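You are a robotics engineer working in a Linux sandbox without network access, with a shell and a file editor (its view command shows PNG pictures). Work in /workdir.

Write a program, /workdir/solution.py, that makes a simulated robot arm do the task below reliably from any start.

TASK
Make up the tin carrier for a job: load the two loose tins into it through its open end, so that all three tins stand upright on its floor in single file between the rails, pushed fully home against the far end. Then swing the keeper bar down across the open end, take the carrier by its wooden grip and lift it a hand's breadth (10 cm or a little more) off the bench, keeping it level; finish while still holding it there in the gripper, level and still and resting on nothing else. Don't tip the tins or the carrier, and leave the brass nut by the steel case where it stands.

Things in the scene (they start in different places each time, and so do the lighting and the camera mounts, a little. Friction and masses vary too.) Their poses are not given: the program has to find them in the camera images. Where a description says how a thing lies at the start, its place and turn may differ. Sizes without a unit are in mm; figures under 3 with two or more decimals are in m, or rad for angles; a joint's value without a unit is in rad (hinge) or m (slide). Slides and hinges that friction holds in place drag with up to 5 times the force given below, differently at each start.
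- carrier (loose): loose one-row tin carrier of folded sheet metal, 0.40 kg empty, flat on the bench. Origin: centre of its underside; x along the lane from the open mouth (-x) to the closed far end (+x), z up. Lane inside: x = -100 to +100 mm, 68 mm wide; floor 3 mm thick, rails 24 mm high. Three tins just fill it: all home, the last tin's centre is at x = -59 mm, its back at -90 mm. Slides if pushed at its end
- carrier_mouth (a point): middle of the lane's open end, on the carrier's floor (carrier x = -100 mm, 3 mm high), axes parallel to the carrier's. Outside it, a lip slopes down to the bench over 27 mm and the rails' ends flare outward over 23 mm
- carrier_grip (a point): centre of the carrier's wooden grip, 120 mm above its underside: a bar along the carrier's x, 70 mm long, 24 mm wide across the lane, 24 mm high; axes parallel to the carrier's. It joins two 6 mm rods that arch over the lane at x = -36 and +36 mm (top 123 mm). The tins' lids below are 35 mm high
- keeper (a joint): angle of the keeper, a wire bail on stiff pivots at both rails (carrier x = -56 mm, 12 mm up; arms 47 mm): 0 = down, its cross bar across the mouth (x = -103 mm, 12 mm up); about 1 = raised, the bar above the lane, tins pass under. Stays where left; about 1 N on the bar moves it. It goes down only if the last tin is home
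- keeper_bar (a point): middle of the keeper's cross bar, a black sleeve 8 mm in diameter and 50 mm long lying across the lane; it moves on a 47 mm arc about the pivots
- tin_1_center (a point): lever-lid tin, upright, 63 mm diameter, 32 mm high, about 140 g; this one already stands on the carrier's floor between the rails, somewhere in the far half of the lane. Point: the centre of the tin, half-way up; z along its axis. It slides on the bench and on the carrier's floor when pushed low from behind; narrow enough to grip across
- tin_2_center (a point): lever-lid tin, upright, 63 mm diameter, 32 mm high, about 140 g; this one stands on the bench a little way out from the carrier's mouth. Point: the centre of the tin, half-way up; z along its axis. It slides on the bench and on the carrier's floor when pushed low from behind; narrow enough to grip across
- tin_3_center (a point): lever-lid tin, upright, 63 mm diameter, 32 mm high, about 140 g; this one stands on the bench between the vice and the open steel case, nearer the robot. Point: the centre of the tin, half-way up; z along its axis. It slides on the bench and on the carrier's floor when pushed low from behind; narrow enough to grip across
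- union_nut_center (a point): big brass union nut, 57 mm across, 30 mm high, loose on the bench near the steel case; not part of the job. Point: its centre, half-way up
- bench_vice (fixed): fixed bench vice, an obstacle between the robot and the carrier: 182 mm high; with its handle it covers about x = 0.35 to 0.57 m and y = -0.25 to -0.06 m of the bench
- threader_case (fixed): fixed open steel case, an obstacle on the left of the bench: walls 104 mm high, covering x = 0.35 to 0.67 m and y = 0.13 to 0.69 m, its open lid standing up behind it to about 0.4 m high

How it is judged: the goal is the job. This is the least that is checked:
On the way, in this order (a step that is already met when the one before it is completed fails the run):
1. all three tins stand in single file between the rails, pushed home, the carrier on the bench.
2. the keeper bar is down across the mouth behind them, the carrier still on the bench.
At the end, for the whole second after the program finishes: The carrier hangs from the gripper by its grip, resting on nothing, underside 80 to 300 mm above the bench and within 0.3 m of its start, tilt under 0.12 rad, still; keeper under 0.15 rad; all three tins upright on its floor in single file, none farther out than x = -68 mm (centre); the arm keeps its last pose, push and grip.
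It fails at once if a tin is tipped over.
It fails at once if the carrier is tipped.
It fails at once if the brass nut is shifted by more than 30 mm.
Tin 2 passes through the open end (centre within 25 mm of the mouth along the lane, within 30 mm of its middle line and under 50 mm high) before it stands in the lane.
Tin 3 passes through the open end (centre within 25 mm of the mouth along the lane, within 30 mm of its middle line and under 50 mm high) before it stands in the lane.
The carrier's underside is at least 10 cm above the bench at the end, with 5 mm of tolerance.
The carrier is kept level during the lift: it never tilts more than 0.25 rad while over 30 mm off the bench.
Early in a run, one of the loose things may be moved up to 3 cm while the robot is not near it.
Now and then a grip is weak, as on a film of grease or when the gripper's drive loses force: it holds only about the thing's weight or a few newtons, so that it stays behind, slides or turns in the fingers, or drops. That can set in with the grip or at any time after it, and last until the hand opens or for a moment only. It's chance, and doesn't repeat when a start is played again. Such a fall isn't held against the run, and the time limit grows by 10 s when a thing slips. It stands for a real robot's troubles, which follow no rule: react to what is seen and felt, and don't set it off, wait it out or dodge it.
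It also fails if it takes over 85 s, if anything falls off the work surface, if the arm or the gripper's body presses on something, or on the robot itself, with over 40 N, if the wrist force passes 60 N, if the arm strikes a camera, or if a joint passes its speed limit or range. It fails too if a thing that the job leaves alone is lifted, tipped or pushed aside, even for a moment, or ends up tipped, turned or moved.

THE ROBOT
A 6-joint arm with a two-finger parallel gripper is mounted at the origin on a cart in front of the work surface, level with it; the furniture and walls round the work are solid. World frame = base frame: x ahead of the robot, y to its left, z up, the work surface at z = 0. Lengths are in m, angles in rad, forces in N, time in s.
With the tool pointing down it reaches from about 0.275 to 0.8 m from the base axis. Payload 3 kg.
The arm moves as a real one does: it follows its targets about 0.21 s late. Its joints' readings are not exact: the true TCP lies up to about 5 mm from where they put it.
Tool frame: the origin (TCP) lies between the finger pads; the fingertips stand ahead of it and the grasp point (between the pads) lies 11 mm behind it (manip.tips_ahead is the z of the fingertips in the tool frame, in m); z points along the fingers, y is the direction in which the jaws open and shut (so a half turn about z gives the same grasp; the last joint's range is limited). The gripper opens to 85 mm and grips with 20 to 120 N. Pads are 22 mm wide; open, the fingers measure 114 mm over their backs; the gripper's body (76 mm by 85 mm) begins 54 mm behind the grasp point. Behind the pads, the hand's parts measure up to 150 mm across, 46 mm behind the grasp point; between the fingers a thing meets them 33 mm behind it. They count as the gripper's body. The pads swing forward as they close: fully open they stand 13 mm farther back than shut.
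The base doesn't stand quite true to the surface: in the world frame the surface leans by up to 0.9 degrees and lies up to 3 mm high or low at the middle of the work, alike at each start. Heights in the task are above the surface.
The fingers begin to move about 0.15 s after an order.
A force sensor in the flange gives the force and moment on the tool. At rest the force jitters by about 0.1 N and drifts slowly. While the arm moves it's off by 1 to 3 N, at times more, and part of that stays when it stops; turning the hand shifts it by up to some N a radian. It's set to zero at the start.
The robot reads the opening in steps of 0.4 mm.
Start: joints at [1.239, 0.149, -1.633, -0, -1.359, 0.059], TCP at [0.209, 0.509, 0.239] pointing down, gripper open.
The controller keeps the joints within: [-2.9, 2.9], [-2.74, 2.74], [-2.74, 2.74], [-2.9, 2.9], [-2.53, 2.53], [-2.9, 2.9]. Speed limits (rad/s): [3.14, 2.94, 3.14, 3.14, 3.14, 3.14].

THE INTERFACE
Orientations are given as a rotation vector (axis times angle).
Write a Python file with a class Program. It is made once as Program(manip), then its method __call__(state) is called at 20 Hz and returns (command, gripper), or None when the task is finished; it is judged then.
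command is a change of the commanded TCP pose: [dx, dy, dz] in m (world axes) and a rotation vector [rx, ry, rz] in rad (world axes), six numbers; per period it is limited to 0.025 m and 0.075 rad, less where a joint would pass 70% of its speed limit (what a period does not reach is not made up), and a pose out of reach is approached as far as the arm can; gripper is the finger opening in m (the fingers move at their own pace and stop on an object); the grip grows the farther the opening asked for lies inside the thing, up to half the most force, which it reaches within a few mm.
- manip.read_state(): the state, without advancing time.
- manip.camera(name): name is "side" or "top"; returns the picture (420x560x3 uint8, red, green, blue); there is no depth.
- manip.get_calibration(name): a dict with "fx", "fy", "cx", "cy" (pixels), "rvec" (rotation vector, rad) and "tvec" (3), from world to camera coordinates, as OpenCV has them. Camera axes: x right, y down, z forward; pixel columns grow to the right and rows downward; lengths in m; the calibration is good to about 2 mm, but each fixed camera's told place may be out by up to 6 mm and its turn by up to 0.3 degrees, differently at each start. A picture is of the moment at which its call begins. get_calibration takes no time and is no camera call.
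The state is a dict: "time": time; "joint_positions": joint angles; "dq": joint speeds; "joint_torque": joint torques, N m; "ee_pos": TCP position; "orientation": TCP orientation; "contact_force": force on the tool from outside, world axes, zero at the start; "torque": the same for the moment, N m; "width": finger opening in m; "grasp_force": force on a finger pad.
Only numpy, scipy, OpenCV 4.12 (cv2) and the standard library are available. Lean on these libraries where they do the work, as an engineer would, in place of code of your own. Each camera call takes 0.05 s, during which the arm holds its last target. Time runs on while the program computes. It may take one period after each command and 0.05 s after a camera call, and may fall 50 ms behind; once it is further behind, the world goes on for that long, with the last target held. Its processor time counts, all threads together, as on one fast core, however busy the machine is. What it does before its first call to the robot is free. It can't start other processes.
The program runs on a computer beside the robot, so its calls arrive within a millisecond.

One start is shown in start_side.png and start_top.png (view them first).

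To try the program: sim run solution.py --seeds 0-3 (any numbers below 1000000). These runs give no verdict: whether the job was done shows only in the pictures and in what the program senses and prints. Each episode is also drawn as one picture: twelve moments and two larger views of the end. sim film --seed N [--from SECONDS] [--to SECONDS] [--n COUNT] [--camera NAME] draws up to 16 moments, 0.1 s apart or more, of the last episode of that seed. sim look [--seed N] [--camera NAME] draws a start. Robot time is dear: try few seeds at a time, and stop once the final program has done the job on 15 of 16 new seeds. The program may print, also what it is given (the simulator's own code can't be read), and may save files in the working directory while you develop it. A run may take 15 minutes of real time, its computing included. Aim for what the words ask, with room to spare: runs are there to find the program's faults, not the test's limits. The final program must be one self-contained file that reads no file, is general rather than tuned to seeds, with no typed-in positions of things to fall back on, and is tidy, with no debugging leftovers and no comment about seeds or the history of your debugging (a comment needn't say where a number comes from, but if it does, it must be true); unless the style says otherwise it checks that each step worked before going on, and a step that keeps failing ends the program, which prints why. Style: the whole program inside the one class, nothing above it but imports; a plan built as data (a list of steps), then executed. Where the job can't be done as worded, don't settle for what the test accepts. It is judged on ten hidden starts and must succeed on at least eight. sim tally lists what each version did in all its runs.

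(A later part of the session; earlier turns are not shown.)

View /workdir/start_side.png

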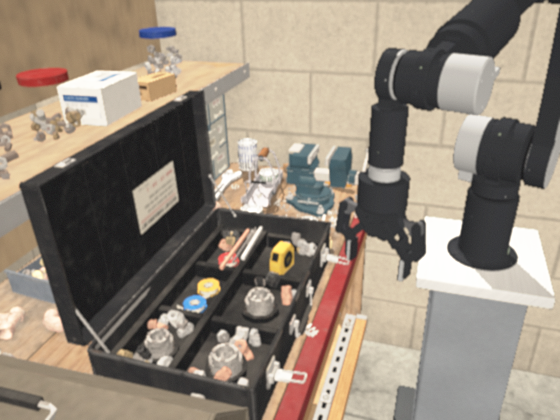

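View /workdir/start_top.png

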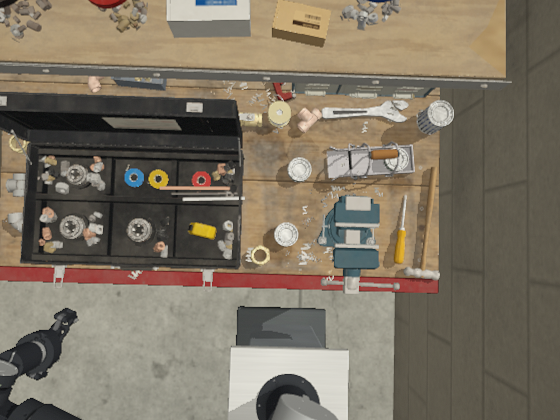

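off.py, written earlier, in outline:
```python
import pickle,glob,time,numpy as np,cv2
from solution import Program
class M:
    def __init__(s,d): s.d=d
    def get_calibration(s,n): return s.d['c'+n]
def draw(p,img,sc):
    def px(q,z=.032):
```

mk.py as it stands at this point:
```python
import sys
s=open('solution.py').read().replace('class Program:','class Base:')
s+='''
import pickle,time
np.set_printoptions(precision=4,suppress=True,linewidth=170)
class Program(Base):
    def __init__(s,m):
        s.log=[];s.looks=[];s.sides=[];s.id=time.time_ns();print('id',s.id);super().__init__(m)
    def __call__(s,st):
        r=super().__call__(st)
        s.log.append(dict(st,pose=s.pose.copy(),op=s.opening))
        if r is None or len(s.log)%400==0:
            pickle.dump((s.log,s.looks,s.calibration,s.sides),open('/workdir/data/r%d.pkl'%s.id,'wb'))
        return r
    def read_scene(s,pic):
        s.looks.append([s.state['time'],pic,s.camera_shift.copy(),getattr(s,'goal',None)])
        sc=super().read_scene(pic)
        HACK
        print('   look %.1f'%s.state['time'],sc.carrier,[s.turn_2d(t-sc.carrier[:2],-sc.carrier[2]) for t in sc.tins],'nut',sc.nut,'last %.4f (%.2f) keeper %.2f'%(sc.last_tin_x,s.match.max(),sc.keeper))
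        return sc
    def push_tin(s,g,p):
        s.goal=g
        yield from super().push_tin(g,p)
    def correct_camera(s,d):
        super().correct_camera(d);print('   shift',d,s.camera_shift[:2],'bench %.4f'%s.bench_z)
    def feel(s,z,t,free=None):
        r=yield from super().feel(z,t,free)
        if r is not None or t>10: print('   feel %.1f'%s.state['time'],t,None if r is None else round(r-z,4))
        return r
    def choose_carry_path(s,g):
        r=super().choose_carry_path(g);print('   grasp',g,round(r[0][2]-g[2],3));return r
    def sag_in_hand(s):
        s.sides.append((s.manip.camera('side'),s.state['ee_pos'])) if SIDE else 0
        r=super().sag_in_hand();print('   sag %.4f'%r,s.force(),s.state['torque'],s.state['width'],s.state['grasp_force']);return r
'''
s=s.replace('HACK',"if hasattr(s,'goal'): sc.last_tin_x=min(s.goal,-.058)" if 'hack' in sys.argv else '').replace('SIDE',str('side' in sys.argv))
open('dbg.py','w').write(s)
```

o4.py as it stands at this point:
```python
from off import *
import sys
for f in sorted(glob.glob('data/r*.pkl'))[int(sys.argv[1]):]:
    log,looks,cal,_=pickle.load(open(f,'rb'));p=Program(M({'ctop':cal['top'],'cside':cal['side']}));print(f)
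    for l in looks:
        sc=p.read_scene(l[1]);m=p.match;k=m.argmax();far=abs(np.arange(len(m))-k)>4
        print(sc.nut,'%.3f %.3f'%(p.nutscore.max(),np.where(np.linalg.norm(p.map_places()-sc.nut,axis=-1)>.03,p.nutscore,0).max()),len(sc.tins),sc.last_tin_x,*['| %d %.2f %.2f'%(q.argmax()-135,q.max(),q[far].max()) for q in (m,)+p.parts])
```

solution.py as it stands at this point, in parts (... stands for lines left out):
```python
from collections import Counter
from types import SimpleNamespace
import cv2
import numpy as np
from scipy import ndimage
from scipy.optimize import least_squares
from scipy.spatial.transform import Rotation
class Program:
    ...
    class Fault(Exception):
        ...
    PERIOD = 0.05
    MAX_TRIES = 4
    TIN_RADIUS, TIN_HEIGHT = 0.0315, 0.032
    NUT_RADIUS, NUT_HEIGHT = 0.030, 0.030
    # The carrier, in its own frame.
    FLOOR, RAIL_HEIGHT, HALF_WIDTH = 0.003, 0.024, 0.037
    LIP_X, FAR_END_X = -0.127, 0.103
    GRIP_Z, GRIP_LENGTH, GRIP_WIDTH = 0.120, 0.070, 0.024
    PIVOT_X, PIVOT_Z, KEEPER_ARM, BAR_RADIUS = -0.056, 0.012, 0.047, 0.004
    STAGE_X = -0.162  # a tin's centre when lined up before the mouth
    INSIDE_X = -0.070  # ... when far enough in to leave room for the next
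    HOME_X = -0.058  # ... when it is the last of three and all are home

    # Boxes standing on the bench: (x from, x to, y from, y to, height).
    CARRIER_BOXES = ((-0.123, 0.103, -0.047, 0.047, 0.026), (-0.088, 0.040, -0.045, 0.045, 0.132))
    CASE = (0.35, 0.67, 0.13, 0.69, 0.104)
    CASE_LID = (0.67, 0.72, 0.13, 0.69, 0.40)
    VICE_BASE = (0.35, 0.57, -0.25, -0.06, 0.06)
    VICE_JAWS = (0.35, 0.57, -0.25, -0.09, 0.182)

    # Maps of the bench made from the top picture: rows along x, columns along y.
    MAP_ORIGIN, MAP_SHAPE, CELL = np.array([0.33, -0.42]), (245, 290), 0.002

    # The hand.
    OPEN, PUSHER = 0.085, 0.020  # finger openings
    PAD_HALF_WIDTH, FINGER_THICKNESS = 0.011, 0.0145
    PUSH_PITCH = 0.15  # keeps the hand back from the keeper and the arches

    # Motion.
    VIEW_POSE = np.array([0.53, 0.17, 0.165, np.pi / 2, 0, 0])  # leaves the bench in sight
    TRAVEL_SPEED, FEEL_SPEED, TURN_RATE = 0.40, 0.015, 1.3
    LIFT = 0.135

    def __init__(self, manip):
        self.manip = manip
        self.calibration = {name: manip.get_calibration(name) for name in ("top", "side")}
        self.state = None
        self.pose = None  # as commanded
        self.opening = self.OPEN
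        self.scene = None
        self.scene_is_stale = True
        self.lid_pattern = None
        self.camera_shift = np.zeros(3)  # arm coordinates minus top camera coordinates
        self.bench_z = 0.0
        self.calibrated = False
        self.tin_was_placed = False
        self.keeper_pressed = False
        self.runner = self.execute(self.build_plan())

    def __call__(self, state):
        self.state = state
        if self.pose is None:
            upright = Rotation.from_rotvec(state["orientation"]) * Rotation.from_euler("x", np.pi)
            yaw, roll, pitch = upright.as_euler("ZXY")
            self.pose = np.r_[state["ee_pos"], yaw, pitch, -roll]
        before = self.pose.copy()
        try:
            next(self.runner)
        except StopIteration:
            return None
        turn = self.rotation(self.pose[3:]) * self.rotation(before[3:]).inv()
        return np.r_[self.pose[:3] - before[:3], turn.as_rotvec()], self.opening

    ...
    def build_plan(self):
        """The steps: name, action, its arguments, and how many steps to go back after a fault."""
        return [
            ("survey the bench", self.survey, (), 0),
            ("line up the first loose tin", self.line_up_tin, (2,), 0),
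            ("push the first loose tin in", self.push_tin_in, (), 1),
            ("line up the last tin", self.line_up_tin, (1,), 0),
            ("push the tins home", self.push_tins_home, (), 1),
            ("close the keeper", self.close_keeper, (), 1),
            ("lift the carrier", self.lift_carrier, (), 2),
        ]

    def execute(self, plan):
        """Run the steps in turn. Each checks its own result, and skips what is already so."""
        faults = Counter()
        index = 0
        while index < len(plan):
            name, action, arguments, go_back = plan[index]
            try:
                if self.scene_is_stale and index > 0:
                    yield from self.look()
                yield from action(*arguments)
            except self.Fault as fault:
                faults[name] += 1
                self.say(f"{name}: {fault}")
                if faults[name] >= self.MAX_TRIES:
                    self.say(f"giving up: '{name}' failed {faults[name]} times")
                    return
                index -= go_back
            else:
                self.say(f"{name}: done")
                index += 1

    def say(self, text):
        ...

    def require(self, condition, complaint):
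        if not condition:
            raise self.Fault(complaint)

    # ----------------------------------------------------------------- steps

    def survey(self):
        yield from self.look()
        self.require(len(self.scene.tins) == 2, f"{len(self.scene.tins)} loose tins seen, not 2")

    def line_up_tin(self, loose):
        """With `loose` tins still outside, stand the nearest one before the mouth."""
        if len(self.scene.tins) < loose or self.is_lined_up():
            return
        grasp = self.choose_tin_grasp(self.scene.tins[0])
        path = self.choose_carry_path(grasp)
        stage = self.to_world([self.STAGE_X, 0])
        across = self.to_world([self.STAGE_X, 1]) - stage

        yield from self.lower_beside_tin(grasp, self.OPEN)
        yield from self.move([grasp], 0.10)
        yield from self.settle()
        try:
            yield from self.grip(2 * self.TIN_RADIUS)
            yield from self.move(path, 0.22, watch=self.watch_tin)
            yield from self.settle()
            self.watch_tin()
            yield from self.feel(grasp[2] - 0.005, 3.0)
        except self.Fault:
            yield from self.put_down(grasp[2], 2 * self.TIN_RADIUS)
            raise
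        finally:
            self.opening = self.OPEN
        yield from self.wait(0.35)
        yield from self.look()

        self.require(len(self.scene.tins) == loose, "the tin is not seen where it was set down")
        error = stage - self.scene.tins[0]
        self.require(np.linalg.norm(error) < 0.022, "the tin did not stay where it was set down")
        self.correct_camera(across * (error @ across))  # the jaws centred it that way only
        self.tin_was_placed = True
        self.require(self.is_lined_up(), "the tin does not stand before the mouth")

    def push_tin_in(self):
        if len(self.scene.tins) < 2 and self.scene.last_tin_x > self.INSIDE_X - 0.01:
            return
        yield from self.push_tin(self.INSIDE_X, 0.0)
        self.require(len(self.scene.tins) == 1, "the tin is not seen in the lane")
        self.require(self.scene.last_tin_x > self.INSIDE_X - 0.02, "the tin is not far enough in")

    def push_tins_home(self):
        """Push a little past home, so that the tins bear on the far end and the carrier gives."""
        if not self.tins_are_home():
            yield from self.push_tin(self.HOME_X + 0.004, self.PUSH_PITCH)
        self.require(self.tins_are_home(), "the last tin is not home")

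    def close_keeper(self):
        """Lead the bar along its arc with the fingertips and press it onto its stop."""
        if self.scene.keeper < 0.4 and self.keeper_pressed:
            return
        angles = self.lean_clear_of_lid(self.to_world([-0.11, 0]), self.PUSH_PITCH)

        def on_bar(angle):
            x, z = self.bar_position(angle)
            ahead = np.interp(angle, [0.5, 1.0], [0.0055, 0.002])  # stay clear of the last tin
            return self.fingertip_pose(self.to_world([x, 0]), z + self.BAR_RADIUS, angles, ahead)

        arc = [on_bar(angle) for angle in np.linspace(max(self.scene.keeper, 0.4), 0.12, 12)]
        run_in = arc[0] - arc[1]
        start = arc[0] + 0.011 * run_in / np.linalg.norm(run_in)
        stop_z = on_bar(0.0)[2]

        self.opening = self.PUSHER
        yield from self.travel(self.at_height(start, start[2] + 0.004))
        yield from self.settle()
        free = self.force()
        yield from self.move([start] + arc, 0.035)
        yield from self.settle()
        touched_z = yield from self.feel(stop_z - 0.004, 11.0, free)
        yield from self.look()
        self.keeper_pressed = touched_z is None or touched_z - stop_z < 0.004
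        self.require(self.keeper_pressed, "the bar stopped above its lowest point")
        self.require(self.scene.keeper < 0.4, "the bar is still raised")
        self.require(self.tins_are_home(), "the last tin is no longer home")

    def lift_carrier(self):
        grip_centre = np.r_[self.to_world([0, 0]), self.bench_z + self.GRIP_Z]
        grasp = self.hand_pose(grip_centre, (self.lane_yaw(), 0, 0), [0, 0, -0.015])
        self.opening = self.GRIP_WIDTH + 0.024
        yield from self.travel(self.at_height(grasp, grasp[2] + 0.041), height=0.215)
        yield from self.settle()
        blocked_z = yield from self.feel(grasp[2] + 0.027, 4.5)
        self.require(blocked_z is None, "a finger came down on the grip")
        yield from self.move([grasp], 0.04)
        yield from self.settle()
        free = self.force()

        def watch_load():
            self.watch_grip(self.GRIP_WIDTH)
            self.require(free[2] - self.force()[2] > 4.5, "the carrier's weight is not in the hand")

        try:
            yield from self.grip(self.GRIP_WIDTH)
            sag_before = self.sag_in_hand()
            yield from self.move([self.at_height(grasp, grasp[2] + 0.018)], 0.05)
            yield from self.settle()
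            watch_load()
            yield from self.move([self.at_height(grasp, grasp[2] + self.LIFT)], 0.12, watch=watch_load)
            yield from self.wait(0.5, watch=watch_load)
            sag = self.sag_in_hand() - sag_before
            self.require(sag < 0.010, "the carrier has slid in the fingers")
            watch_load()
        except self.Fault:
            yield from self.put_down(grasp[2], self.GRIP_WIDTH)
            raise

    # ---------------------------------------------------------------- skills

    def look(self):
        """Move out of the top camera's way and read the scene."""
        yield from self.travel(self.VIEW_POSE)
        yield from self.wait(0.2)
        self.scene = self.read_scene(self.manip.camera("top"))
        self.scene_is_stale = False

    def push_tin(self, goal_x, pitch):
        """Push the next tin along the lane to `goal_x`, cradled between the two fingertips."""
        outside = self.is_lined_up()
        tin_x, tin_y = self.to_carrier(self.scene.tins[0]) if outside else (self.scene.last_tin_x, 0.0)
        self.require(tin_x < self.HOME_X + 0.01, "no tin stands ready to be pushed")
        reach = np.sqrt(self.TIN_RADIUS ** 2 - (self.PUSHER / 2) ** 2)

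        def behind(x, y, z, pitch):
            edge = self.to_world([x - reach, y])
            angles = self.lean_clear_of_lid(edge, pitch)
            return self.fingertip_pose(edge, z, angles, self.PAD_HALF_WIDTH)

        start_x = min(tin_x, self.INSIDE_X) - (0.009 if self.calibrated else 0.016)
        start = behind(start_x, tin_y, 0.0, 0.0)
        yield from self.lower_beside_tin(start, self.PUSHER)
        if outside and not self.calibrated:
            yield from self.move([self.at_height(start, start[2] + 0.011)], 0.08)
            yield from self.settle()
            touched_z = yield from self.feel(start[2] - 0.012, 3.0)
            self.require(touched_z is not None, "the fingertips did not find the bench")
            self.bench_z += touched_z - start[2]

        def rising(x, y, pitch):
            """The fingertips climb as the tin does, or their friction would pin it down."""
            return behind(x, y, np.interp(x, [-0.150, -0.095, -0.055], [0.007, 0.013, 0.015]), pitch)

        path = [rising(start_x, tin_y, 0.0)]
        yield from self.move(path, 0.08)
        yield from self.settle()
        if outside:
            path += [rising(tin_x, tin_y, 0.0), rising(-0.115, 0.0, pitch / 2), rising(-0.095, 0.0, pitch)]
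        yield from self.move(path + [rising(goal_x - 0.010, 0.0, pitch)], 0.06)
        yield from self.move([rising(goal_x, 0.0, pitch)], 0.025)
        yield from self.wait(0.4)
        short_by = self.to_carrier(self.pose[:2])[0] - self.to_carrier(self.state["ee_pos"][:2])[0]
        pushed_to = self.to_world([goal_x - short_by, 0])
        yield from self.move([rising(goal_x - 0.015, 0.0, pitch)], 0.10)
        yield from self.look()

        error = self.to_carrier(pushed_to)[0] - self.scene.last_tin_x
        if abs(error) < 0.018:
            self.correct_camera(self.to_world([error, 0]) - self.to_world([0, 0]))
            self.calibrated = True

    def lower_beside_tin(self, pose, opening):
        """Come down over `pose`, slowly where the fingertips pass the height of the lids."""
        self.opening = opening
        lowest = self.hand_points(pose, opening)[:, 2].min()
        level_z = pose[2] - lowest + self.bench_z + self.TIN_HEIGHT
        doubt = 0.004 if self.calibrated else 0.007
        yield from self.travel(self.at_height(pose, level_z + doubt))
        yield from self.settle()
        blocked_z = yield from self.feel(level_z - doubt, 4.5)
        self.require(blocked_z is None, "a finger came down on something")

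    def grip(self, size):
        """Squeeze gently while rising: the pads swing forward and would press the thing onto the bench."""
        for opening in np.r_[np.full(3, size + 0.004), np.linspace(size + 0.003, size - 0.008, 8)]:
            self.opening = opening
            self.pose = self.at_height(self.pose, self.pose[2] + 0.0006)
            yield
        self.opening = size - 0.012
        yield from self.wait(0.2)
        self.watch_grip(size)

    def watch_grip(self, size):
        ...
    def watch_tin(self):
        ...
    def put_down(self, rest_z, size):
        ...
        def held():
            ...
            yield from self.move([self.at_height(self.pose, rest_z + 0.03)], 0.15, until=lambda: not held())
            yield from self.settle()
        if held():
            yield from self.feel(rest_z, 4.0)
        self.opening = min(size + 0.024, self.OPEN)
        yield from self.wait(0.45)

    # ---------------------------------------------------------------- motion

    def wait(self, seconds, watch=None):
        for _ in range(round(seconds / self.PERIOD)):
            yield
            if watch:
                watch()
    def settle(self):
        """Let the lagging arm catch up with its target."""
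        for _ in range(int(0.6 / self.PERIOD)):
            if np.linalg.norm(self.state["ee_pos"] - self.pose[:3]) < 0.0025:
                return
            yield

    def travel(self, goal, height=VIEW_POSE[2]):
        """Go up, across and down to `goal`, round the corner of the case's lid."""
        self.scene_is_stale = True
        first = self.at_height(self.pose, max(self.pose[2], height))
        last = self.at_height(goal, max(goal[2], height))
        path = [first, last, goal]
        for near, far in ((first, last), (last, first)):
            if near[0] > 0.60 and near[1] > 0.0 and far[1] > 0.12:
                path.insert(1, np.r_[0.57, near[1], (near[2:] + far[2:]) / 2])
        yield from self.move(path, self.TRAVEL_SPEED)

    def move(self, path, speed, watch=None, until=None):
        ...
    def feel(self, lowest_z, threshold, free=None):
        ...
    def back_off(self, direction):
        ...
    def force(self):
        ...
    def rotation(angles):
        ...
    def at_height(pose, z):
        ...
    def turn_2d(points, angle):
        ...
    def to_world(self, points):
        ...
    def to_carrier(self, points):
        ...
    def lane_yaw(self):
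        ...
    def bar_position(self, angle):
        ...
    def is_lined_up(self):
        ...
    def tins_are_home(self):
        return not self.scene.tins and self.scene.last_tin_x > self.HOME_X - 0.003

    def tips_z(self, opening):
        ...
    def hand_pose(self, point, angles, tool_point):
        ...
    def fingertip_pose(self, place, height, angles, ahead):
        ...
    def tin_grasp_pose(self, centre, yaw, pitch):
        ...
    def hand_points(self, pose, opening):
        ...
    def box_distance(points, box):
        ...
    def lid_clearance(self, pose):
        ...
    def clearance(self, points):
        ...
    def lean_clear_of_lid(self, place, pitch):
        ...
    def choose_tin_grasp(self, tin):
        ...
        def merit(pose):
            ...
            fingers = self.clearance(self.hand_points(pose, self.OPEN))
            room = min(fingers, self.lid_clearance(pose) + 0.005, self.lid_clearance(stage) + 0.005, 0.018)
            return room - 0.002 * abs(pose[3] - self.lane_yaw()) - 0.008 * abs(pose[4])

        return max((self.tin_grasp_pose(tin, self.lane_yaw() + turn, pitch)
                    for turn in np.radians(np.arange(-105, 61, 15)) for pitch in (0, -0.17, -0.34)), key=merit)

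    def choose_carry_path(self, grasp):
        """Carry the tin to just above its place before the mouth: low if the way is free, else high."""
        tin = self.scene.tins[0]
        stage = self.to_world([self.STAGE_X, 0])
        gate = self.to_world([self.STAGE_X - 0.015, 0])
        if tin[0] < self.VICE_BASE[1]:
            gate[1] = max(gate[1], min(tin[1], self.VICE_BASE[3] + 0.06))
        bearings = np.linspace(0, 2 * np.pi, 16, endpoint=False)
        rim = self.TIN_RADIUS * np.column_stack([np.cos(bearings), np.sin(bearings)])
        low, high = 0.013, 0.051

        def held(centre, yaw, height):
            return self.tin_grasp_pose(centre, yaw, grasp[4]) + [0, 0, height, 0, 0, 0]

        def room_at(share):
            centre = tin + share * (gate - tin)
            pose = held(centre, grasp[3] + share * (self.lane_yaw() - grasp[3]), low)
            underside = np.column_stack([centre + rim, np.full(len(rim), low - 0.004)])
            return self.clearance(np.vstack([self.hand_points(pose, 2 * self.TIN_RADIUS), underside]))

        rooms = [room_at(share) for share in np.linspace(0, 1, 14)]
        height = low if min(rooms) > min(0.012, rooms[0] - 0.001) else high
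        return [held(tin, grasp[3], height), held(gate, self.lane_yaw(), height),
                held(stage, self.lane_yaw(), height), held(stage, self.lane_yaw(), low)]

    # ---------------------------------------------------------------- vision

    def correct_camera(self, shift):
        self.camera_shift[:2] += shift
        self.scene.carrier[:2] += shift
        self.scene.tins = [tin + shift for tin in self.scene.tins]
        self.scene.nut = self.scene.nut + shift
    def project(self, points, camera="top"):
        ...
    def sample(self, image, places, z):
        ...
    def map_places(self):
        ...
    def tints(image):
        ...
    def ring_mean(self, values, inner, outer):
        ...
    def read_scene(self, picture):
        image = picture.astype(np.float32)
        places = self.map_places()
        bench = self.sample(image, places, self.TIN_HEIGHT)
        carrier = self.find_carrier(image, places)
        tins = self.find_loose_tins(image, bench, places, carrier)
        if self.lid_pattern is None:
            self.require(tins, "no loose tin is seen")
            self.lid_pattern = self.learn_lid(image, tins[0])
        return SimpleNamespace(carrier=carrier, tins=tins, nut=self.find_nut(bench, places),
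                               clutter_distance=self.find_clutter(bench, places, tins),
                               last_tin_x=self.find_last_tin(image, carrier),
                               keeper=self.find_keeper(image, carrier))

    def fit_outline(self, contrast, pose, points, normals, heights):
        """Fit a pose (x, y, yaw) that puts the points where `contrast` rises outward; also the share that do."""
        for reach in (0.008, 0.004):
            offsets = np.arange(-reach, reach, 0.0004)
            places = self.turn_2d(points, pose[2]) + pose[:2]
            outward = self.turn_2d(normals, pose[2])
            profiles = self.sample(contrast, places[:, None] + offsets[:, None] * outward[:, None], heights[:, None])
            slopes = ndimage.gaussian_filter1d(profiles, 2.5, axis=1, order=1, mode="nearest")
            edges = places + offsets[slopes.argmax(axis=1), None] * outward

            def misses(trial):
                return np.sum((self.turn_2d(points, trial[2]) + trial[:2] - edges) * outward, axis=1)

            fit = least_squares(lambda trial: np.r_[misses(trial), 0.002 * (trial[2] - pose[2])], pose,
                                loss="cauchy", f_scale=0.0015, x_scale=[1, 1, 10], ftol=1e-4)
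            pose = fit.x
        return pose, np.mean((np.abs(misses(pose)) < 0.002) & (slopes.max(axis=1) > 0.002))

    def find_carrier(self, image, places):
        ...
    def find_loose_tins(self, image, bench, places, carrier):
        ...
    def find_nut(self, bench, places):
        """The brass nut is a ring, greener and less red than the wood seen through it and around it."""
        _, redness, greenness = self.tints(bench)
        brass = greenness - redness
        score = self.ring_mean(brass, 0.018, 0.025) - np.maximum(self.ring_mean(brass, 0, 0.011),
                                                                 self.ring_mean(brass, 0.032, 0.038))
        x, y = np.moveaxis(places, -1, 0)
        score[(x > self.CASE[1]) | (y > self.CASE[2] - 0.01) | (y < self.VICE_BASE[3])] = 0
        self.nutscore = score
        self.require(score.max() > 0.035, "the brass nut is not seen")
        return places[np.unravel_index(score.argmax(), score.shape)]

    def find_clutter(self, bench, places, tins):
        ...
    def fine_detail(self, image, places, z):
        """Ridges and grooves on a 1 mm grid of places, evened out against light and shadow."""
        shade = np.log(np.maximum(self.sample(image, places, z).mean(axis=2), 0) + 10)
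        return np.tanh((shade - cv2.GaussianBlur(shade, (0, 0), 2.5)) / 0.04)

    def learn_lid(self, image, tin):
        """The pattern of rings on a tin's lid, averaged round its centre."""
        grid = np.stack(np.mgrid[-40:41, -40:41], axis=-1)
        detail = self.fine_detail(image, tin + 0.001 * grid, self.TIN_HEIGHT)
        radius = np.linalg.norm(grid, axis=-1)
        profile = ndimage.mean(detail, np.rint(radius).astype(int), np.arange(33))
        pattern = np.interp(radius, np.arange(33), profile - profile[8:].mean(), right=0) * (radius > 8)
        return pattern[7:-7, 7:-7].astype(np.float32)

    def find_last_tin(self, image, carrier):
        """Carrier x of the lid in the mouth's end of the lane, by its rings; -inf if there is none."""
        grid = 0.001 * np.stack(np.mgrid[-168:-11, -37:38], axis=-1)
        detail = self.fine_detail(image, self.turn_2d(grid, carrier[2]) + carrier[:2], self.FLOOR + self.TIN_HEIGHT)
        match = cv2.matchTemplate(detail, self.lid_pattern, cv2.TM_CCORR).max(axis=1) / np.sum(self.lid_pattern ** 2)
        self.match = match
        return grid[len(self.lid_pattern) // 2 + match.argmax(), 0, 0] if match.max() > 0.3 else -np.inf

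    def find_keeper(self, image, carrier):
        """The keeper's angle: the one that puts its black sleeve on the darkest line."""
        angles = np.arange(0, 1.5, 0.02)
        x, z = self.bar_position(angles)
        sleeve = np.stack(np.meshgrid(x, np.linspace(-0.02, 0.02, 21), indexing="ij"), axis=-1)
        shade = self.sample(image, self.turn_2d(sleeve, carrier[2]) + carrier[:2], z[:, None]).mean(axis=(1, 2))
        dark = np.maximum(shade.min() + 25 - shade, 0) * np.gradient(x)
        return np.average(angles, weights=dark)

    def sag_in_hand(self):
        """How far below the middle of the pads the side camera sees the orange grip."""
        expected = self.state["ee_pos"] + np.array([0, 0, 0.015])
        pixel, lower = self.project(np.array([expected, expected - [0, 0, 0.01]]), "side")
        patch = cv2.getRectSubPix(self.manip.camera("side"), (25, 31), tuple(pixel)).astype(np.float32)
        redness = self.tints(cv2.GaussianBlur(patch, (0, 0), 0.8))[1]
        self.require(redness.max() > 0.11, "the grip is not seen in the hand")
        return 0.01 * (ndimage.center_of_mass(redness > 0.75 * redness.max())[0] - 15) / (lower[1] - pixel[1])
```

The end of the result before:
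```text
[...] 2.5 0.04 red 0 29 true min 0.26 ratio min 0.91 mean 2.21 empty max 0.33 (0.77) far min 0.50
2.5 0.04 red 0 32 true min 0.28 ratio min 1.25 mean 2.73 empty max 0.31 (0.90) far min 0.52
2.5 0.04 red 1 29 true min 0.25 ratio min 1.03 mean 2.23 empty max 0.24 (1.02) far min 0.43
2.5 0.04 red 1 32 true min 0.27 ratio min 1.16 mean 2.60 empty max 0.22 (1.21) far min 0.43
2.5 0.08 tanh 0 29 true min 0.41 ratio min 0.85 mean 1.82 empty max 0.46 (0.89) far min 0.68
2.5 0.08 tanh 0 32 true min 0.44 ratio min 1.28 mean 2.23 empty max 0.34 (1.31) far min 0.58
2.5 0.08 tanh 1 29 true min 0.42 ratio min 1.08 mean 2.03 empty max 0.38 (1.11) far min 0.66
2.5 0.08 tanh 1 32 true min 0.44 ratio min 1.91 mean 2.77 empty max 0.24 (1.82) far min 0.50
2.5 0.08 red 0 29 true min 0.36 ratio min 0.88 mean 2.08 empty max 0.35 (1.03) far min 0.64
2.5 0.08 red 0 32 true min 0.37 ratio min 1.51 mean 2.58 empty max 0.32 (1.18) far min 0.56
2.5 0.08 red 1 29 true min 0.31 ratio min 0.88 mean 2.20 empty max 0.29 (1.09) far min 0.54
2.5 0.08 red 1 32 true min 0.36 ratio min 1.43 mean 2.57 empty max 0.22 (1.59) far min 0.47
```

```bash
cd /workdir; python3 - <<'E'
s=open('solution.py').read()
def rep(a,b):
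    global s
    assert s.count(a)==1,(a,s.count(a)); s=s.replace(a,b)
def between(a,b,new):
    global s
    i=s.index(a);j=s.index(b,i);s=s[:i]+new+s[j:]
between('    # Motion.\n','    def __init__','''    TIN_SQUEEZE, GRIP_SQUEEZE = 0.003, 0.012  # how far inside a thing the fingers are sent

    # Motion.
    TRAVEL_Z = 0.165
    VIEW_POSES = ((0.53, 0.17, TRAVEL_Z, np.pi / 2, 0, 0), (0.40, 0.32, 0.22, np.pi / 2, 0, 0))
    TRAVEL_SPEED, FEEL_SPEED, TURN_RATE = 0.40, 0.015, 1.3
    CARRY_HEIGHT, LIFT = 0.060, 0.120

''')
rep("the arches\n\n    TIN_SQ","the arches\n    TIN_SQ")
rep("    HOME_X = -0.058  # ... when it is the last of three and all are home\n","    HOME_X = -0.059  # ... when it is the last of three and all are home\n    FAR_TIN_X = 0.068  # ... when it stands against the far end\n")
between("        self.calibrated = False\n","        self.runner","""        self.calibrated_across = False
        self.calibrated_along = False
        self.keeper_pressed = False
""")
s=s.replace("self.tin_was_placed","self.calibrated_across").replace("self.calibrated ","self.calibrated_along ").replace("self.calibrated:","self.calibrated_along:")
rep('self.lift_carrier, (), 2)','self.lift_carrier, (), 1)')
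between("    def survey","    def push_tin_in",'''    def survey(self):
        yield from self.look(loose=2)
        self.require(len(self.scene.tins) == 2, f"{len(self.scene.tins)} loose tins seen, not 2")

    def line_up_tin(self, loose):
        """With `loose` tins still outside, stand the nearest one before the mouth."""
        if len(self.scene.tins) < loose or self.is_lined_up():
            return
        diameter = 2 * self.TIN_RADIUS
        grasp = self.choose_tin_grasp(self.scene.tins[0])
        stage = self.to_world([self.STAGE_X, 0])
        across = self.to_world([self.STAGE_X, 1]) - stage
        release = self.tin_grasp_pose(stage, self.lane_yaw(), grasp[4])
        carry_z = grasp[2] + self.CARRY_HEIGHT
        path = [self.at_height(release, carry_z), self.at_height(release, release[2] + 0.022)]
        if grasp[0] < self.VICE_BASE[1]:  # go round the vice's corner
            corner_y = max(release[1], min(grasp[1], self.VICE_BASE[3] + 0.06))
            path.insert(0, np.r_[release[0], corner_y, carry_z, release[3:]])

        yield from self.lower_beside_tin(grasp, self.OPEN)
        yield from self.move([grasp], 0.10)
        yield from self.settle()
        try:
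            yield from self.grip(diameter, self.TIN_SQUEEZE)
            yield from self.move([self.at_height(grasp, carry_z)], 0.15, watch=self.check_grip)
            yield from self.move(path, 0.22, watch=self.check_held)
            yield from self.settle()
            self.check_held()
        except self.Fault:
            yield from self.put_down(grasp[2], self.OPEN)
            raise
        yield from self.feel(release[2] - 0.004, 3.0)
        self.opening = self.OPEN
        yield from self.wait(0.35)
        yield from self.look(loose)

        self.require(len(self.scene.tins) == loose, "the tin is not seen where it was set down")
        error = stage - self.scene.tins[0]
        self.require(np.linalg.norm(error) < 0.022, "the tin did not stay where it was set down")
        trust = 0.5 if self.calibrated_across else 1.0
        self.correct_camera(trust * (error @ across) * across)  # the jaws centred it that way only
        self.calibrated_across = True
        self.require(self.is_lined_up(), "the tin does not stand before the mouth")

''')
rep("self.HOME_X + 0.004","self.HOME_X + 0.006")
rep('"the last tin is not home")','"the tins are not all home")')
between("        if self.scene.keeper < 0.4 and self.keeper_pressed","        angles =",'''        if self.keeper_is_down():
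            return
''')
between("        yield from self.look()\n        self.keeper_pressed","    def lift_carrier",'''        self.keeper_pressed = touched_z is None or touched_z - stop_z < 0.004
        yield from self.look()
        self.require(self.keeper_pressed, "the bar stopped above its lowest point")
        self.require(self.keeper_is_down(), "the bar is still raised")

''')
rep('''    def lift_carrier(self):
''','''    def lift_carrier(self):
        """Take the carrier by its grip and raise it, watching its weight and its place in the hand."""
        self.require(not self.scene.tins and self.scene.last_tin_x > self.INSIDE_X - 0.005,
                     "the tins are not all behind the keeper")
''')
rep("        self.opening = self.GRIP_WIDTH + 0.024\n","        opening = self.opening = self.GRIP_WIDTH + 0.024\n")
rep("self.watch_grip(self.GRIP_WIDTH)","self.check_grip()")
rep("self.grip(self.GRIP_WIDTH)","self.grip(self.GRIP_WIDTH, self.GRIP_SQUEEZE)")
rep('''            yield from self.put_down(grasp[2], self.GRIP_WIDTH)
''','''            yield from self.put_down(grasp[2], opening)
            yield from self.move([self.at_height(grasp, max(self.pose[2], grasp[2] + 0.07))], 0.2)
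''')
s=s.replace("watch_load","check_load")
between("    def look(self)","    def push_tin(self",'''    def look(self, loose=None):
        """Move out of the top camera's way and read the scene; stand farther off if that fails."""
        for pose in self.VIEW_POSES:
            last_chance = pose is self.VIEW_POSES[-1]
            yield from self.travel(np.array(pose))
            yield from self.wait(0.2)
            try:
                self.scene = self.read_scene(self.manip.camera("top"))
            except self.Fault:
                if last_chance:
                    raise
                continue
            if last_chance or loose in (None, len(self.scene.tins)):
                self.scene_is_stale = False
                return

''')
rep("self.require(tin_x < self.HOME_X + 0.01,","self.require(-np.inf < tin_x < self.HOME_X + 0.01,")
between("        start_x = min(tin_x","        yield from self.move([rising(goal_x, 0.0",'''        def rising(x, y, pitch):
            """The fingertips climb as the tin does, or their friction would pin it down."""
            return behind(x, y, np.interp(x, [-0.150, -0.095, -0.055], [0.007, 0.013, 0.015]), pitch)

        start_x = min(tin_x, self.INSIDE_X) - (0.009 if self.calibrated_along else 0.016)
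        start = behind(start_x, tin_y, 0.0, 0.0)
        yield from self.lower_beside_tin(start, self.PUSHER)
        if outside and not self.calibrated_along:
            yield from self.move([self.at_height(start, start[2] + 0.011)], 0.08)
            yield from self.settle()
            touched_z = yield from self.feel(start[2] - 0.012, 3.0)
            self.require(touched_z is not None, "the fingertips did not find the bench")
            self.bench_z += touched_z - start[2]
        yield from self.move([rising(start_x, tin_y, 0.0)], 0.08)
        yield from self.settle()

        path = [rising(goal_x - 0.010, 0.0, pitch)]
        if outside:
            path = [rising(tin_x, tin_y, 0.0), rising(-0.115, 0.0, pitch / 2), rising(-0.095, 0.0, pitch)] + path
        yield from self.move(path, 0.06)
''')
between("    def grip(self, size)","    # ---------------------------------------------------------------- motion",'''    def grip(self, size, squeeze):
        """Close gently while rising: the pads swing forward and would press the thing onto the bench."""
        for opening in np.r_[np.full(3, size + 0.004), np.linspace(size + 0.003, size - 0.008, 8)]:
            self.opening = max(opening, size - squeeze)
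            self.pose = self.at_height(self.pose, self.pose[2] + 0.0006)
            yield
        self.opening = size - squeeze
        yield from self.wait(0.2)
        self.require(abs(self.state["width"] - size) < 0.004, "the fingers did not close on it squarely")
        self.check_grip()

    def holds_something(self):
        return self.state["width"] > self.opening + 0.001

    def check_held(self):
        self.require(self.holds_something(), "the hand is empty")

    def check_grip(self):
        self.check_held()
        self.require(self.state["grasp_force"] > 10, "the grip is weak")

    def put_down(self, rest_z, opening):
        """After a fault, lower whatever is still between the pads to the bench and let go."""
        if self.holds_something() and self.pose[2] > rest_z + 0.03:
            yield from self.move([self.at_height(self.pose, rest_z + 0.03)], 0.15,
                                 until=lambda: not self.holds_something())
            yield from self.settle()
        if self.holds_something():
            yield from self.feel(rest_z, 4.0)
        self.opening = opening
        yield from self.wait(0.45)

''')
rep("height=VIEW_POSE[2]","height=TRAVEL_Z")
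rep('''        return not self.scene.tins and self.scene.last_tin_x > self.HOME_X - 0.003
''','''        return not self.scene.tins and self.scene.far_tin_home and self.scene.last_tin_x > self.HOME_X - 0.0025

    def keeper_is_down(self):
        """The picture tells raised from lowered; only the touch tells the last few millimetres."""
        return self.keeper_pressed and self.scene.keeper < 0.4
''')
between("    def choose_carry_path","    # ---------------------------------------------------------------- vision","")
between("        return SimpleNamespace(","    def fit_outline",'''        lane_x, match = self.match_lids(image, carrier)
        near_match = np.where(lane_x < -0.045, match, 0)
        self.match = near_match; self.far = match[np.abs(lane_x - self.FAR_TIN_X) < 0.0045].max()
        return SimpleNamespace(
            carrier=carrier,
            tins=tins,
            nut=self.find_nut(bench, places),
            clutter_distance=self.find_clutter(bench, places, tins),
            last_tin_x=lane_x[near_match.argmax()] if near_match.max() > 0.3 else -np.inf,
            far_tin_home=match[np.abs(lane_x - self.FAR_TIN_X) < 0.0045].max() > 0.28,
            keeper=self.find_keeper(image, carrier))

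''')
rep("(0, 0), 2.5)) / 0.04","(0, 0), 1.8)) / 0.08")
between("        pattern = np.interp(radius","    def find_keeper",'''        pattern = np.interp(radius, np.arange(33), profile)
        rings = (radius > 8) & (radius <= 32)
        return ((pattern - pattern[rings].mean()) * rings)[7:-7, 7:-7].astype(np.float32)

    def match_lids(self, image, carrier):
        """Places along the lane (carrier x), and how well a lid's rings fit at each: 1 is a clear lid."""
        grid = 0.001 * np.stack(np.mgrid[-168:110, -37:38], axis=-1)
        detail = self.fine_detail(image, self.turn_2d(grid, carrier[2]) + carrier[:2], self.FLOOR + self.TIN_HEIGHT)
        for axis in (1, 0):  # take out straight lines: the bar, the rails and their shadows
            detail -= np.median(detail, axis=axis, keepdims=True)
        match = cv2.matchTemplate(detail, self.lid_pattern, cv2.TM_CCORR).max(axis=1) / np.sum(self.lid_pattern ** 2)
        margin = len(self.lid_pattern) // 2
        return grid[margin:-margin, 0, 0], match

''')
rep("        self.nutscore = score\n","")
rep('''        self.require(redness.max() > 0.11''','''        self.redmax = redness.max()
        self.require(redness.max() > 0.11''')
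open('solution.py','w').write(s)
s=open('mk.py').read()
i=s.index("    def choose_carry_path");j=s.index("    def sag_in_hand")
s=s[:i]+'''    def choose_tin_grasp(s,t):
        g=super().choose_tin_grasp(t);print('   grasp',g,'room %.3f'%s.clearance(s.hand_points(g,.085)));return g
    def grip(s,a,b):
        yield from super().grip(a,b);print('   grip',s.state['width'],round(s.state['grasp_force']))
'''+s[j:]
s=s.replace("(%.2f) keeper %.2f'%(sc.last_tin_x,s.match.max(),","(%.2f %.2f) keeper %.2f'%(sc.last_tin_x,s.match.max(),s.far,").replace("print('   sag %.4f'%r,","print('   sag %.4f red %.2f'%(r,s.redmax),")
open('mk.py','w').write(s)
E
python3 mk.py; sim run dbg.py --seeds 6-9
```

```text
seed 6: ran (51.25 s, 0.05 s of it while the program computed)
  peaks (forces smoothed over 0.04 s; joint_speed as a share of its limit): {'wrist_N': 21.97, 'joint_speed': 0.35}
  printed:
    id 1799219299251413710
       look 1.6 [ 0.6667 -0.2178  4.7081] [array([-0.194, -0.018]), array([-0.2916, -0.2048])] nut [ 0.436 -0.008] last -inf (0.25 0.92) keeper 1.08
    [  1.6 s] survey the bench: done
       grasp [ 0.6496 -0.0237  0.0085  1.5665  0.      0.    ] room 0.018
       grip 0.061778 65
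       feel 8.6 3.0 0.0056
       look 10.3 [ 0.6668 -0.2184  4.7076] [array([-0.1622,  0.0045]), array([-0.2897, -0.1813])] nut [ 0.436 -0.008] last -inf (0.25 0.91) keeper 1.07
       shift [-0.0046  0.    ] [-0.0046  0.    ] bench 0.0000
    [ 10.3 s] line up the first loose tin: done
       feel 14.8 3.0 0.0096
       look 20.1 [ 0.6622 -0.2178  4.7073] [array([-0.2891, -0.1815])] nut [ 0.43  -0.008] last -0.0630 (0.62 0.88) keeper 1.07
       shift [0.     0.0068] [-0.0046  0.0068] bench -0.0024
    [ 20.1 s] push the first loose tin in: done
       grasp [ 0.4823  0.0803  0.0081  1.5657 -0.17    0.    ] room 0.023
       grip 0.061778 65
       feel 27.4 3.0 0.0054
       look 29.1 [ 0.6622 -0.2116  4.707 ] [array([-0.1614,  0.    ])] nut [ 0.43  -0.002] last -0.0640 (0.60 0.89) keeper 1.06
       shift [ 0. -0.] [-0.0046  0.0068] bench -0.0024
    [ 29.1 s] line up the last tin: done
       look 36.6 [ 0.6625 -0.2149  4.7053] [] nut [ 0.43  -0.002] last -0.0580 (0.65 0.82) keeper 1.08
       shift [-0.     -0.0012] [-0.0046  0.0056] bench -0.0024
    [ 36.6 s] push the tins home: done
       feel 41.2 11.0 0.0049
       look 42.8 [ 0.6626 -0.2163  4.704 ] [] nut [ 0.43  -0.002] last -0.0580 (0.76 0.85) keeper 0.10
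    [ 42.8 s] close the keeper: done
       grip 0.02346 58
       sag -0.0072 red 0.14 [ 2.4431 -2.0781 11.5331] [-0.3829 -0.7111  0.1815] 0.02346 58.15038621425629
       sag -0.0086 red 0.14 [-2.9065  0.3602 -8.0997] [ 0.0293  0.1357 -0.0456] 0.02346 59.225521087646484
    [ 49.9 s] lift the carrier: done
seed 7: ran (51.6 s, 0.05 s of it while the program computed)
  peaks (forces smoothed over 0.04 s; joint_speed as a share of its limit): {'wrist_N': 23.45, 'joint_speed': 0.47}
  printed:
    id 1799219298876896972
       look 1.6 [ 0.6795 -0.199   4.6729] [array([-0.189 , -0.0079]), array([-0.1977, -0.1565])] nut [0.52  0.102] last -inf (0.19 0.15) keeper 1.00
    [  1.6 s] survey the bench: done
       grasp [ 0.6785 -0.0087  0.0105  2.0549 -0.17    0.    ] room 0.016
       grip 0.061778 63
       feel 9.1 3.0 0.0053
       look 10.8 [ 0.6794 -0.1993  4.6712] [array([-0.1652,  0.0055]), array([-0.1897, -0.1704])] nut [0.522 0.102] last -inf (0.24 0.15) keeper 1.00
       shift [-0.0057  0.0002] [-0.0057  0.0002] bench 0.0000
    [ 10.8 s] line up the first loose tin: done
       feel 15.3 3.0 0.0094
       look 20.6 [ 0.6738 -0.1988  4.6728] [array([-0.1896, -0.1702])] nut [0.516 0.102] last -0.0670 (0.64 0.15) keeper 0.98
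       shift [0.0001 0.003 ] [-0.0056  0.0033] bench -0.0026
    [ 20.6 s] push the first loose tin in: done
       grasp [ 0.5114  0.0017  0.0079  1.5312 -0.17    0.    ] room 0.014
       grip 0.061778 65
       feel 27.8 3.0 0.005
       look 29.6 [ 0.6739 -0.196   4.6718] [array([-0.1619,  0.    ])] nut [0.516 0.104] last -0.0670 (0.67 0.15) keeper 0.98
       shift [-0.0001  0.    ] [-0.0057  0.0033] bench -0.0026
    [ 29.6 s] line up the last tin: done
       look 37.2 [ 0.6736 -0.1998  4.6723] [] nut [0.516 0.104] last -0.0580 (0.68 0.68) keeper 0.98
       shift [-0.     -0.0007] [-0.0057  0.0025] bench -0.0026
    [ 37.2 s] push the tins home: done
       feel 41.7 11.0 0.0049
       look 43.2 [ 0.6737 -0.2005  4.6712] [] nut [0.516 0.104] last -0.0580 (0.80 0.67) keeper 0.07
    [ 43.2 s] close the keeper: done
       grip 0.02346 58
       sag -0.0061 red 0.12 [ 3.8811 -0.8428 12.0874] [-0.2917 -0.7369  0.1405] 0.02346 58.188984990119934
       sag -0.0059 red 0.11 [-1.1987  0.4471 -7.6904] [-0.0927  0.0568  0.0132] 0.02346 59.26345646381378
    [ 50.2 s] lift the carrier: done
seed 8: ran (51.38 s, 0.07 s of it while the program computed)
  peaks (forces smoothed over 0.04 s; joint_speed as a share of its limit): {'wrist_N': 23.09, 'joint_speed': 0.35}
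  printed:
    id 1799219299010375269
       look 1.6 [ 0.652  -0.21    4.8024] [array([-0.214 , -0.0077]), array([-0.2268, -0.159 ])] nut [0.416 0.086] last -inf (0.20 0.20) keeper 1.15
    [  1.6 s] survey the bench: done
       grasp [0.6251 0.0025 0.0085 1.6609 0.     0.    ] room 0.035
       grip 0.061778 65
       feel 9.0 3.0 0.0057
       look 10.7 [ 0.6521 -0.2105  4.8022] [array([-0.1623,  0.0017]), array([-0.2286, -0.1436])] nut [0.416 0.086] last -inf (0.21 0.19) keeper 1.14
       shift [-0.0017 -0.0002] [-0.0017 -0.0002] bench 0.0000
    [ 10.7 s] line up the first loose tin: done
       feel 15.0 3.0 0.0104
       look 20.2 [ 0.6504 -0.2102  4.8019] [array([-0.228 , -0.1437])] nut [0.414 0.086] last -0.0630 (0.62 0.20) keeper 1.15
       shift [-0.0006  0.007 ] [-0.0023  0.0068] bench -0.0016
    [ 20.2 s] push the first loose tin in: done
       grasp [0.4863 0.0111 0.0069 1.6603 0.     0.    ] room 0.035
       grip 0.061778 65
       feel 27.6 3.0 0.0052
       look 29.4 [ 0.6498 -0.2039  4.8018] [array([-0.1621, -0.0001])] nut [0.414 0.092] last -0.0640 (0.64 0.21) keeper 1.14
       shift [0. 0.] [-0.0023  0.0068] bench -0.0016
    [ 29.4 s] line up the last tin: done
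       look 36.8 [ 0.6502 -0.2071  4.8007] [] nut [0.414 0.092] last -0.0580 (0.76 0.65) keeper 1.15
       shift [ 0.0001 -0.0015] [-0.0022  0.0053] bench -0.0016
    [ 36.8 s] push the tins home: done
       feel 41.5 11.0 0.0041
       look 43.0 [ 0.6504 -0.2086  4.8003] [] nut [0.414 0.09 ] last -0.0580 (0.94 0.66) keeper 0.07
    [ 43.0 s] close the keeper: done
       grip 0.02346 58
       sag -0.0162 red 0.14 [ 9.3856 -2.5479 10.2772] [-0.328  -0.9408  0.3523] 0.02346 58.28928351402283
       sag -0.0151 red 0.14 [ 4.0443 -0.6591 -7.8852] [-0.0602  0.0076  0.0776] 0.02346 59.201011061668396
    [ 50.0 s] lift the carrier: done
seed 9: ran (50.8 s)
  peaks (forces smoothed over 0.04 s; joint_speed as a share of its limit): {'wrist_N': 23.34, 'joint_speed': 0.35}
  printed:
    id 1799219299534486356
       look 1.6 [ 0.6858 -0.1913  4.7988] [array([-0.2174, -0.0088]), array([-0.2664, -0.1691])] nut [0.402 0.02 ] last -inf (0.19 0.18) keeper 0.99
    [  1.6 s] survey the bench: done
       grasp [ 0.6585  0.0258  0.0105  1.3954 -0.17    0.    ] room 0.039
       grip 0.061778 65
       feel 8.8 3.0 0.0059
       look 10.6 [ 0.6858 -0.1909  4.7994] [array([-0.159 ,  0.0101]), array([-0.2724, -0.1497])] nut [0.402 0.02 ] last -inf (0.23 0.18) keeper 1.00
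       shift [-0.01   -0.0009] [-0.01   -0.0009] bench 0.0000
    [ 10.6 s] line up the first loose tin: done
       feel 14.9 3.0 0.0095
       look 20.1 [ 0.6758 -0.1922  4.7984] [array([-0.2726, -0.15  ])] nut [0.392 0.02 ] last -0.0690 (0.78 0.16) keeper 0.99
       shift [-0.0002  0.0018] [-0.0102  0.0009] bench -0.0025
    [ 20.1 s] push the first loose tin in: done
       grasp [ 0.5027  0.0696  0.008   1.6568 -0.17    0.    ] room 0.026
       grip 0.061778 65
       feel 27.2 3.0 0.0052
       look 28.9 [ 0.6757 -0.1903  4.7987] [array([-0.1605,  0.0006])] nut [0.392 0.022] last -0.0680 (0.79 0.17) keeper 0.99
       shift [-0.0003 -0.    ] [-0.0105  0.0009] bench -0.0025
    [ 28.9 s] line up the last tin: done
       look 36.5 [ 0.6756 -0.1945  4.7981] [] nut [0.392 0.022] last -0.0580 (0.75 0.70) keeper 1.01
       shift [ 0.     -0.0005] [-0.0104  0.0004] bench -0.0025
    [ 36.5 s] push the tins home: done
       feel 40.9 11.0 0.0048
       look 42.4 [ 0.6758 -0.1949  4.797 ] [] nut [0.392 0.02 ] last -0.0580 (0.90 0.70) keeper 0.08
    [ 42.4 s] close the keeper: done
       grip 0.02346 58
       sag 0.0061 red 0.15 [6.4499 1.4383 8.7725] [-0.0821 -1.2478  0.2972] 0.02346 58.34254503250122
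       sag 0.0051 red 0.15 [-0.2714  2.4085 -9.9977] [-0.1005  0.0033 -0.0332] 0.02346 59.32555675506592
    [ 49.5 s] lift the carrier: done
seed 6 drawn, picture: /workdir/pics/film_22_6.png
seed 7 drawn, picture: /workdir/pics/film_22_7.png
seed 8 drawn, picture: /workdir/pics/film_22_8.png
seed 9 drawn, picture: /workdir/pics/film_22_9.png
4 run
```

```bash
cd /workdir; python3 - <<'E'
s=open('solution.py').read()
def rep(a,b):
    global s
    assert s.count(a)==1,(a,s.count(a)); s=s.replace(a,b)
rep("    TIN_SQUEEZE, GRIP_SQUEEZE = 0.003, 0.012  # how far inside a thing the fingers are sent\n","    SQUEEZE = 0.012  # how far inside a thing the fingers are sent\n")
rep("        diameter = 2 * self.TIN_RADIUS\n","")
rep("diameter, self.TIN_SQUEEZE","2 * self.TIN_RADIUS");rep(", self.GRIP_SQUEEZE","");rep("size, squeeze)","size)")
rep("max(opening, size - squeeze)","opening");rep("size - squeeze","size - self.SQUEEZE")
rep("self.opening + 0.001","self.opening + self.SQUEEZE / 2")
open('solution.py','w').write(s)
E
sed -i 's/def grip(s,a,b)/def grip(s,a)/;s/grip(a,b)/grip(a)/' mk.py; python3 mk.py side; sim run dbg.py --seeds 7 | grep -v look;  sim run dbg.py --seeds 10-11 | grep -v look
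cat > o7.py <<'E'
from off import *
T=[]
for f in sorted(glob.glob('data/r*.pkl')):
    log,looks,cal,sides=pickle.load(open(f,'rb'));p=Program(M({'ctop':cal['top'],'cside':cal['side']}))
    r=[]
    for s,e in sides[:2]:
        a=cv2.getRectSubPix(s,(41,41),tuple(p.project(e+[0,0,.015],'side')));red=p.tints(cv2.GaussianBlur(a.astype('f4'),(0,0),.8))[1]
        r+=[a[...,::-1],np.repeat((red*1200).clip(0,255).astype('u1')[...,None],3,2)]
    if r:T.append(np.hstack(r))
cv2.imwrite('t.png',cv2.resize(np.vstack(T),None,fx=7,fy=7,interpolation=0))
E
python3 o7.py
```

View /workdir/t.png

```text
seed 7: ran (76.95 s)
  peaks (forces smoothed over 0.04 s; joint_speed as a share of its limit): {'wrist_N': 22.03, 'joint_speed': 0.47}
  printed:
    id 1799219463280676938
    [  1.6 s] survey the bench: done
       grasp [ 0.6785 -0.0087  0.0105  2.0549 -0.17    0.    ] room 0.016
       grip 0.061778 63
       feel 9.0 3.0 0.0053
       shift [-0.0057  0.0002] [-0.0057  0.0002] bench 0.0000
    [ 10.8 s] line up the first loose tin: done
       feel 15.2 3.0 0.0094
       shift [0.0001 0.003 ] [-0.0056  0.0032] bench -0.0026
    [ 20.5 s] push the first loose tin in: done
       grasp [ 0.5114  0.0016  0.0079  1.531  -0.17    0.    ] room 0.014
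       grip 0.061778 65
       feel 27.8 3.0 0.005
       shift [-0.  0.] [-0.0056  0.0032] bench -0.0026
    [ 29.6 s] line up the last tin: done
       shift [-0.     -0.0005] [-0.0057  0.0027] bench -0.0026
    [ 37.2 s] push the tins home: done
       feel 41.6 11.0 0.0051
    [ 43.1 s] close the keeper: done
       grip 0.02346 58
       sag -0.0061 red 0.12 [ 4.0202 -0.6684 11.8888] [-0.282  -0.7295  0.1182] 0.02346 58.190065026283264
    [ 54.4 s] lift the carrier: the grip is not seen in the hand
    [ 55.8 s] close the keeper: done
       grip 0.02346 58
       sag -0.0063 red 0.12 [ 4.7666  2.5679 11.389 ] [ 0.3385 -0.8845  0.1167] 0.02346 58.17325830459595
    [ 67.1 s] lift the carrier: the grip is not seen in the hand
    [ 68.5 s] close the keeper: done
       grip 0.02346 58
       sag -0.0060 red 0.12 [ 3.6493 -0.582  11.871 ] [-0.2513 -0.7361  0.082 ] 0.02346 58.19161355495453
       sag -0.0061 red 0.11 [-1.2486  0.7545 -7.7558] [-0.0939  0.0525  0.003 ] 0.02346 59.278714656829834
    [ 75.5 s] lift the carrier: done
seed 7 drawn, picture: /workdir/pics/film_23_7.png
1 run
seed 10: stopped at 4.80 s: the force at the wrist passed 60 N (4.8 s)
  peaks (forces smoothed over 0.04 s; joint_speed as a share of its limit): {'wrist_N': 60.44, 'joint_speed': 0.35}
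  printed:
    id 1799219626218345139
    [  1.6 s] survey the bench: done
       grasp [ 0.7026 -0.0263  0.0105  1.5063 -0.17    0.    ] room 0.023
seed 11: ran (51.75 s, 0.1 s of it while the program computed)
  peaks (forces smoothed over 0.04 s; joint_speed as a share of its limit): {'wrist_N': 23.43, 'joint_speed': 0.35}
  printed:
    id 1799219625843930567
    [  1.6 s] survey the bench: done
       grasp [ 0.6602 -0.0113  0.0105  1.4798 -0.17    0.    ] room 0.017
       grip 0.061778 65
       feel 8.8 3.0 0.0056
       shift [ 0.0042 -0.0004] [ 0.0042 -0.0004] bench 0.0000
    [ 10.5 s] line up the first loose tin: done
       feel 14.9 3.0 0.0096
       shift [0.0004 0.0047] [0.0047 0.0044] bench -0.0024
    [ 20.2 s] push the first loose tin in: done
       grasp [ 0.434   0.0669  0.0102  0.9562 -0.34    0.    ] room 0.019
       grip 0.061778 65
       feel 27.9 3.0 0.0055
       shift [-0.0004  0.    ] [0.0042 0.0044] bench -0.0024
    [ 29.6 s] line up the last tin: done
       shift [-0.0001 -0.0008] [0.0042 0.0036] bench -0.0024
    [ 37.1 s] push the tins home: done
       feel 41.8 11.0 0.0048
    [ 43.3 s] close the keeper: done
       grip 0.02346 58
       sag -0.0108 red 0.14 [ 6.8737 -1.6906  9.3087] [-0.2    -1.1928  0.1964] 0.02346 58.40877056121826
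       sag -0.0106 red 0.13 [ 1.0368 -0.0043 -7.7513] [-0.0704  0.0201 -0.0162] 0.02346 59.23779845237732
    [ 50.4 s] lift the carrier: done
seed 10 drawn, picture: /workdir/pics/film_25_10.png
seed 11 drawn, picture: /workdir/pics/film_25_11.png
2 run
```

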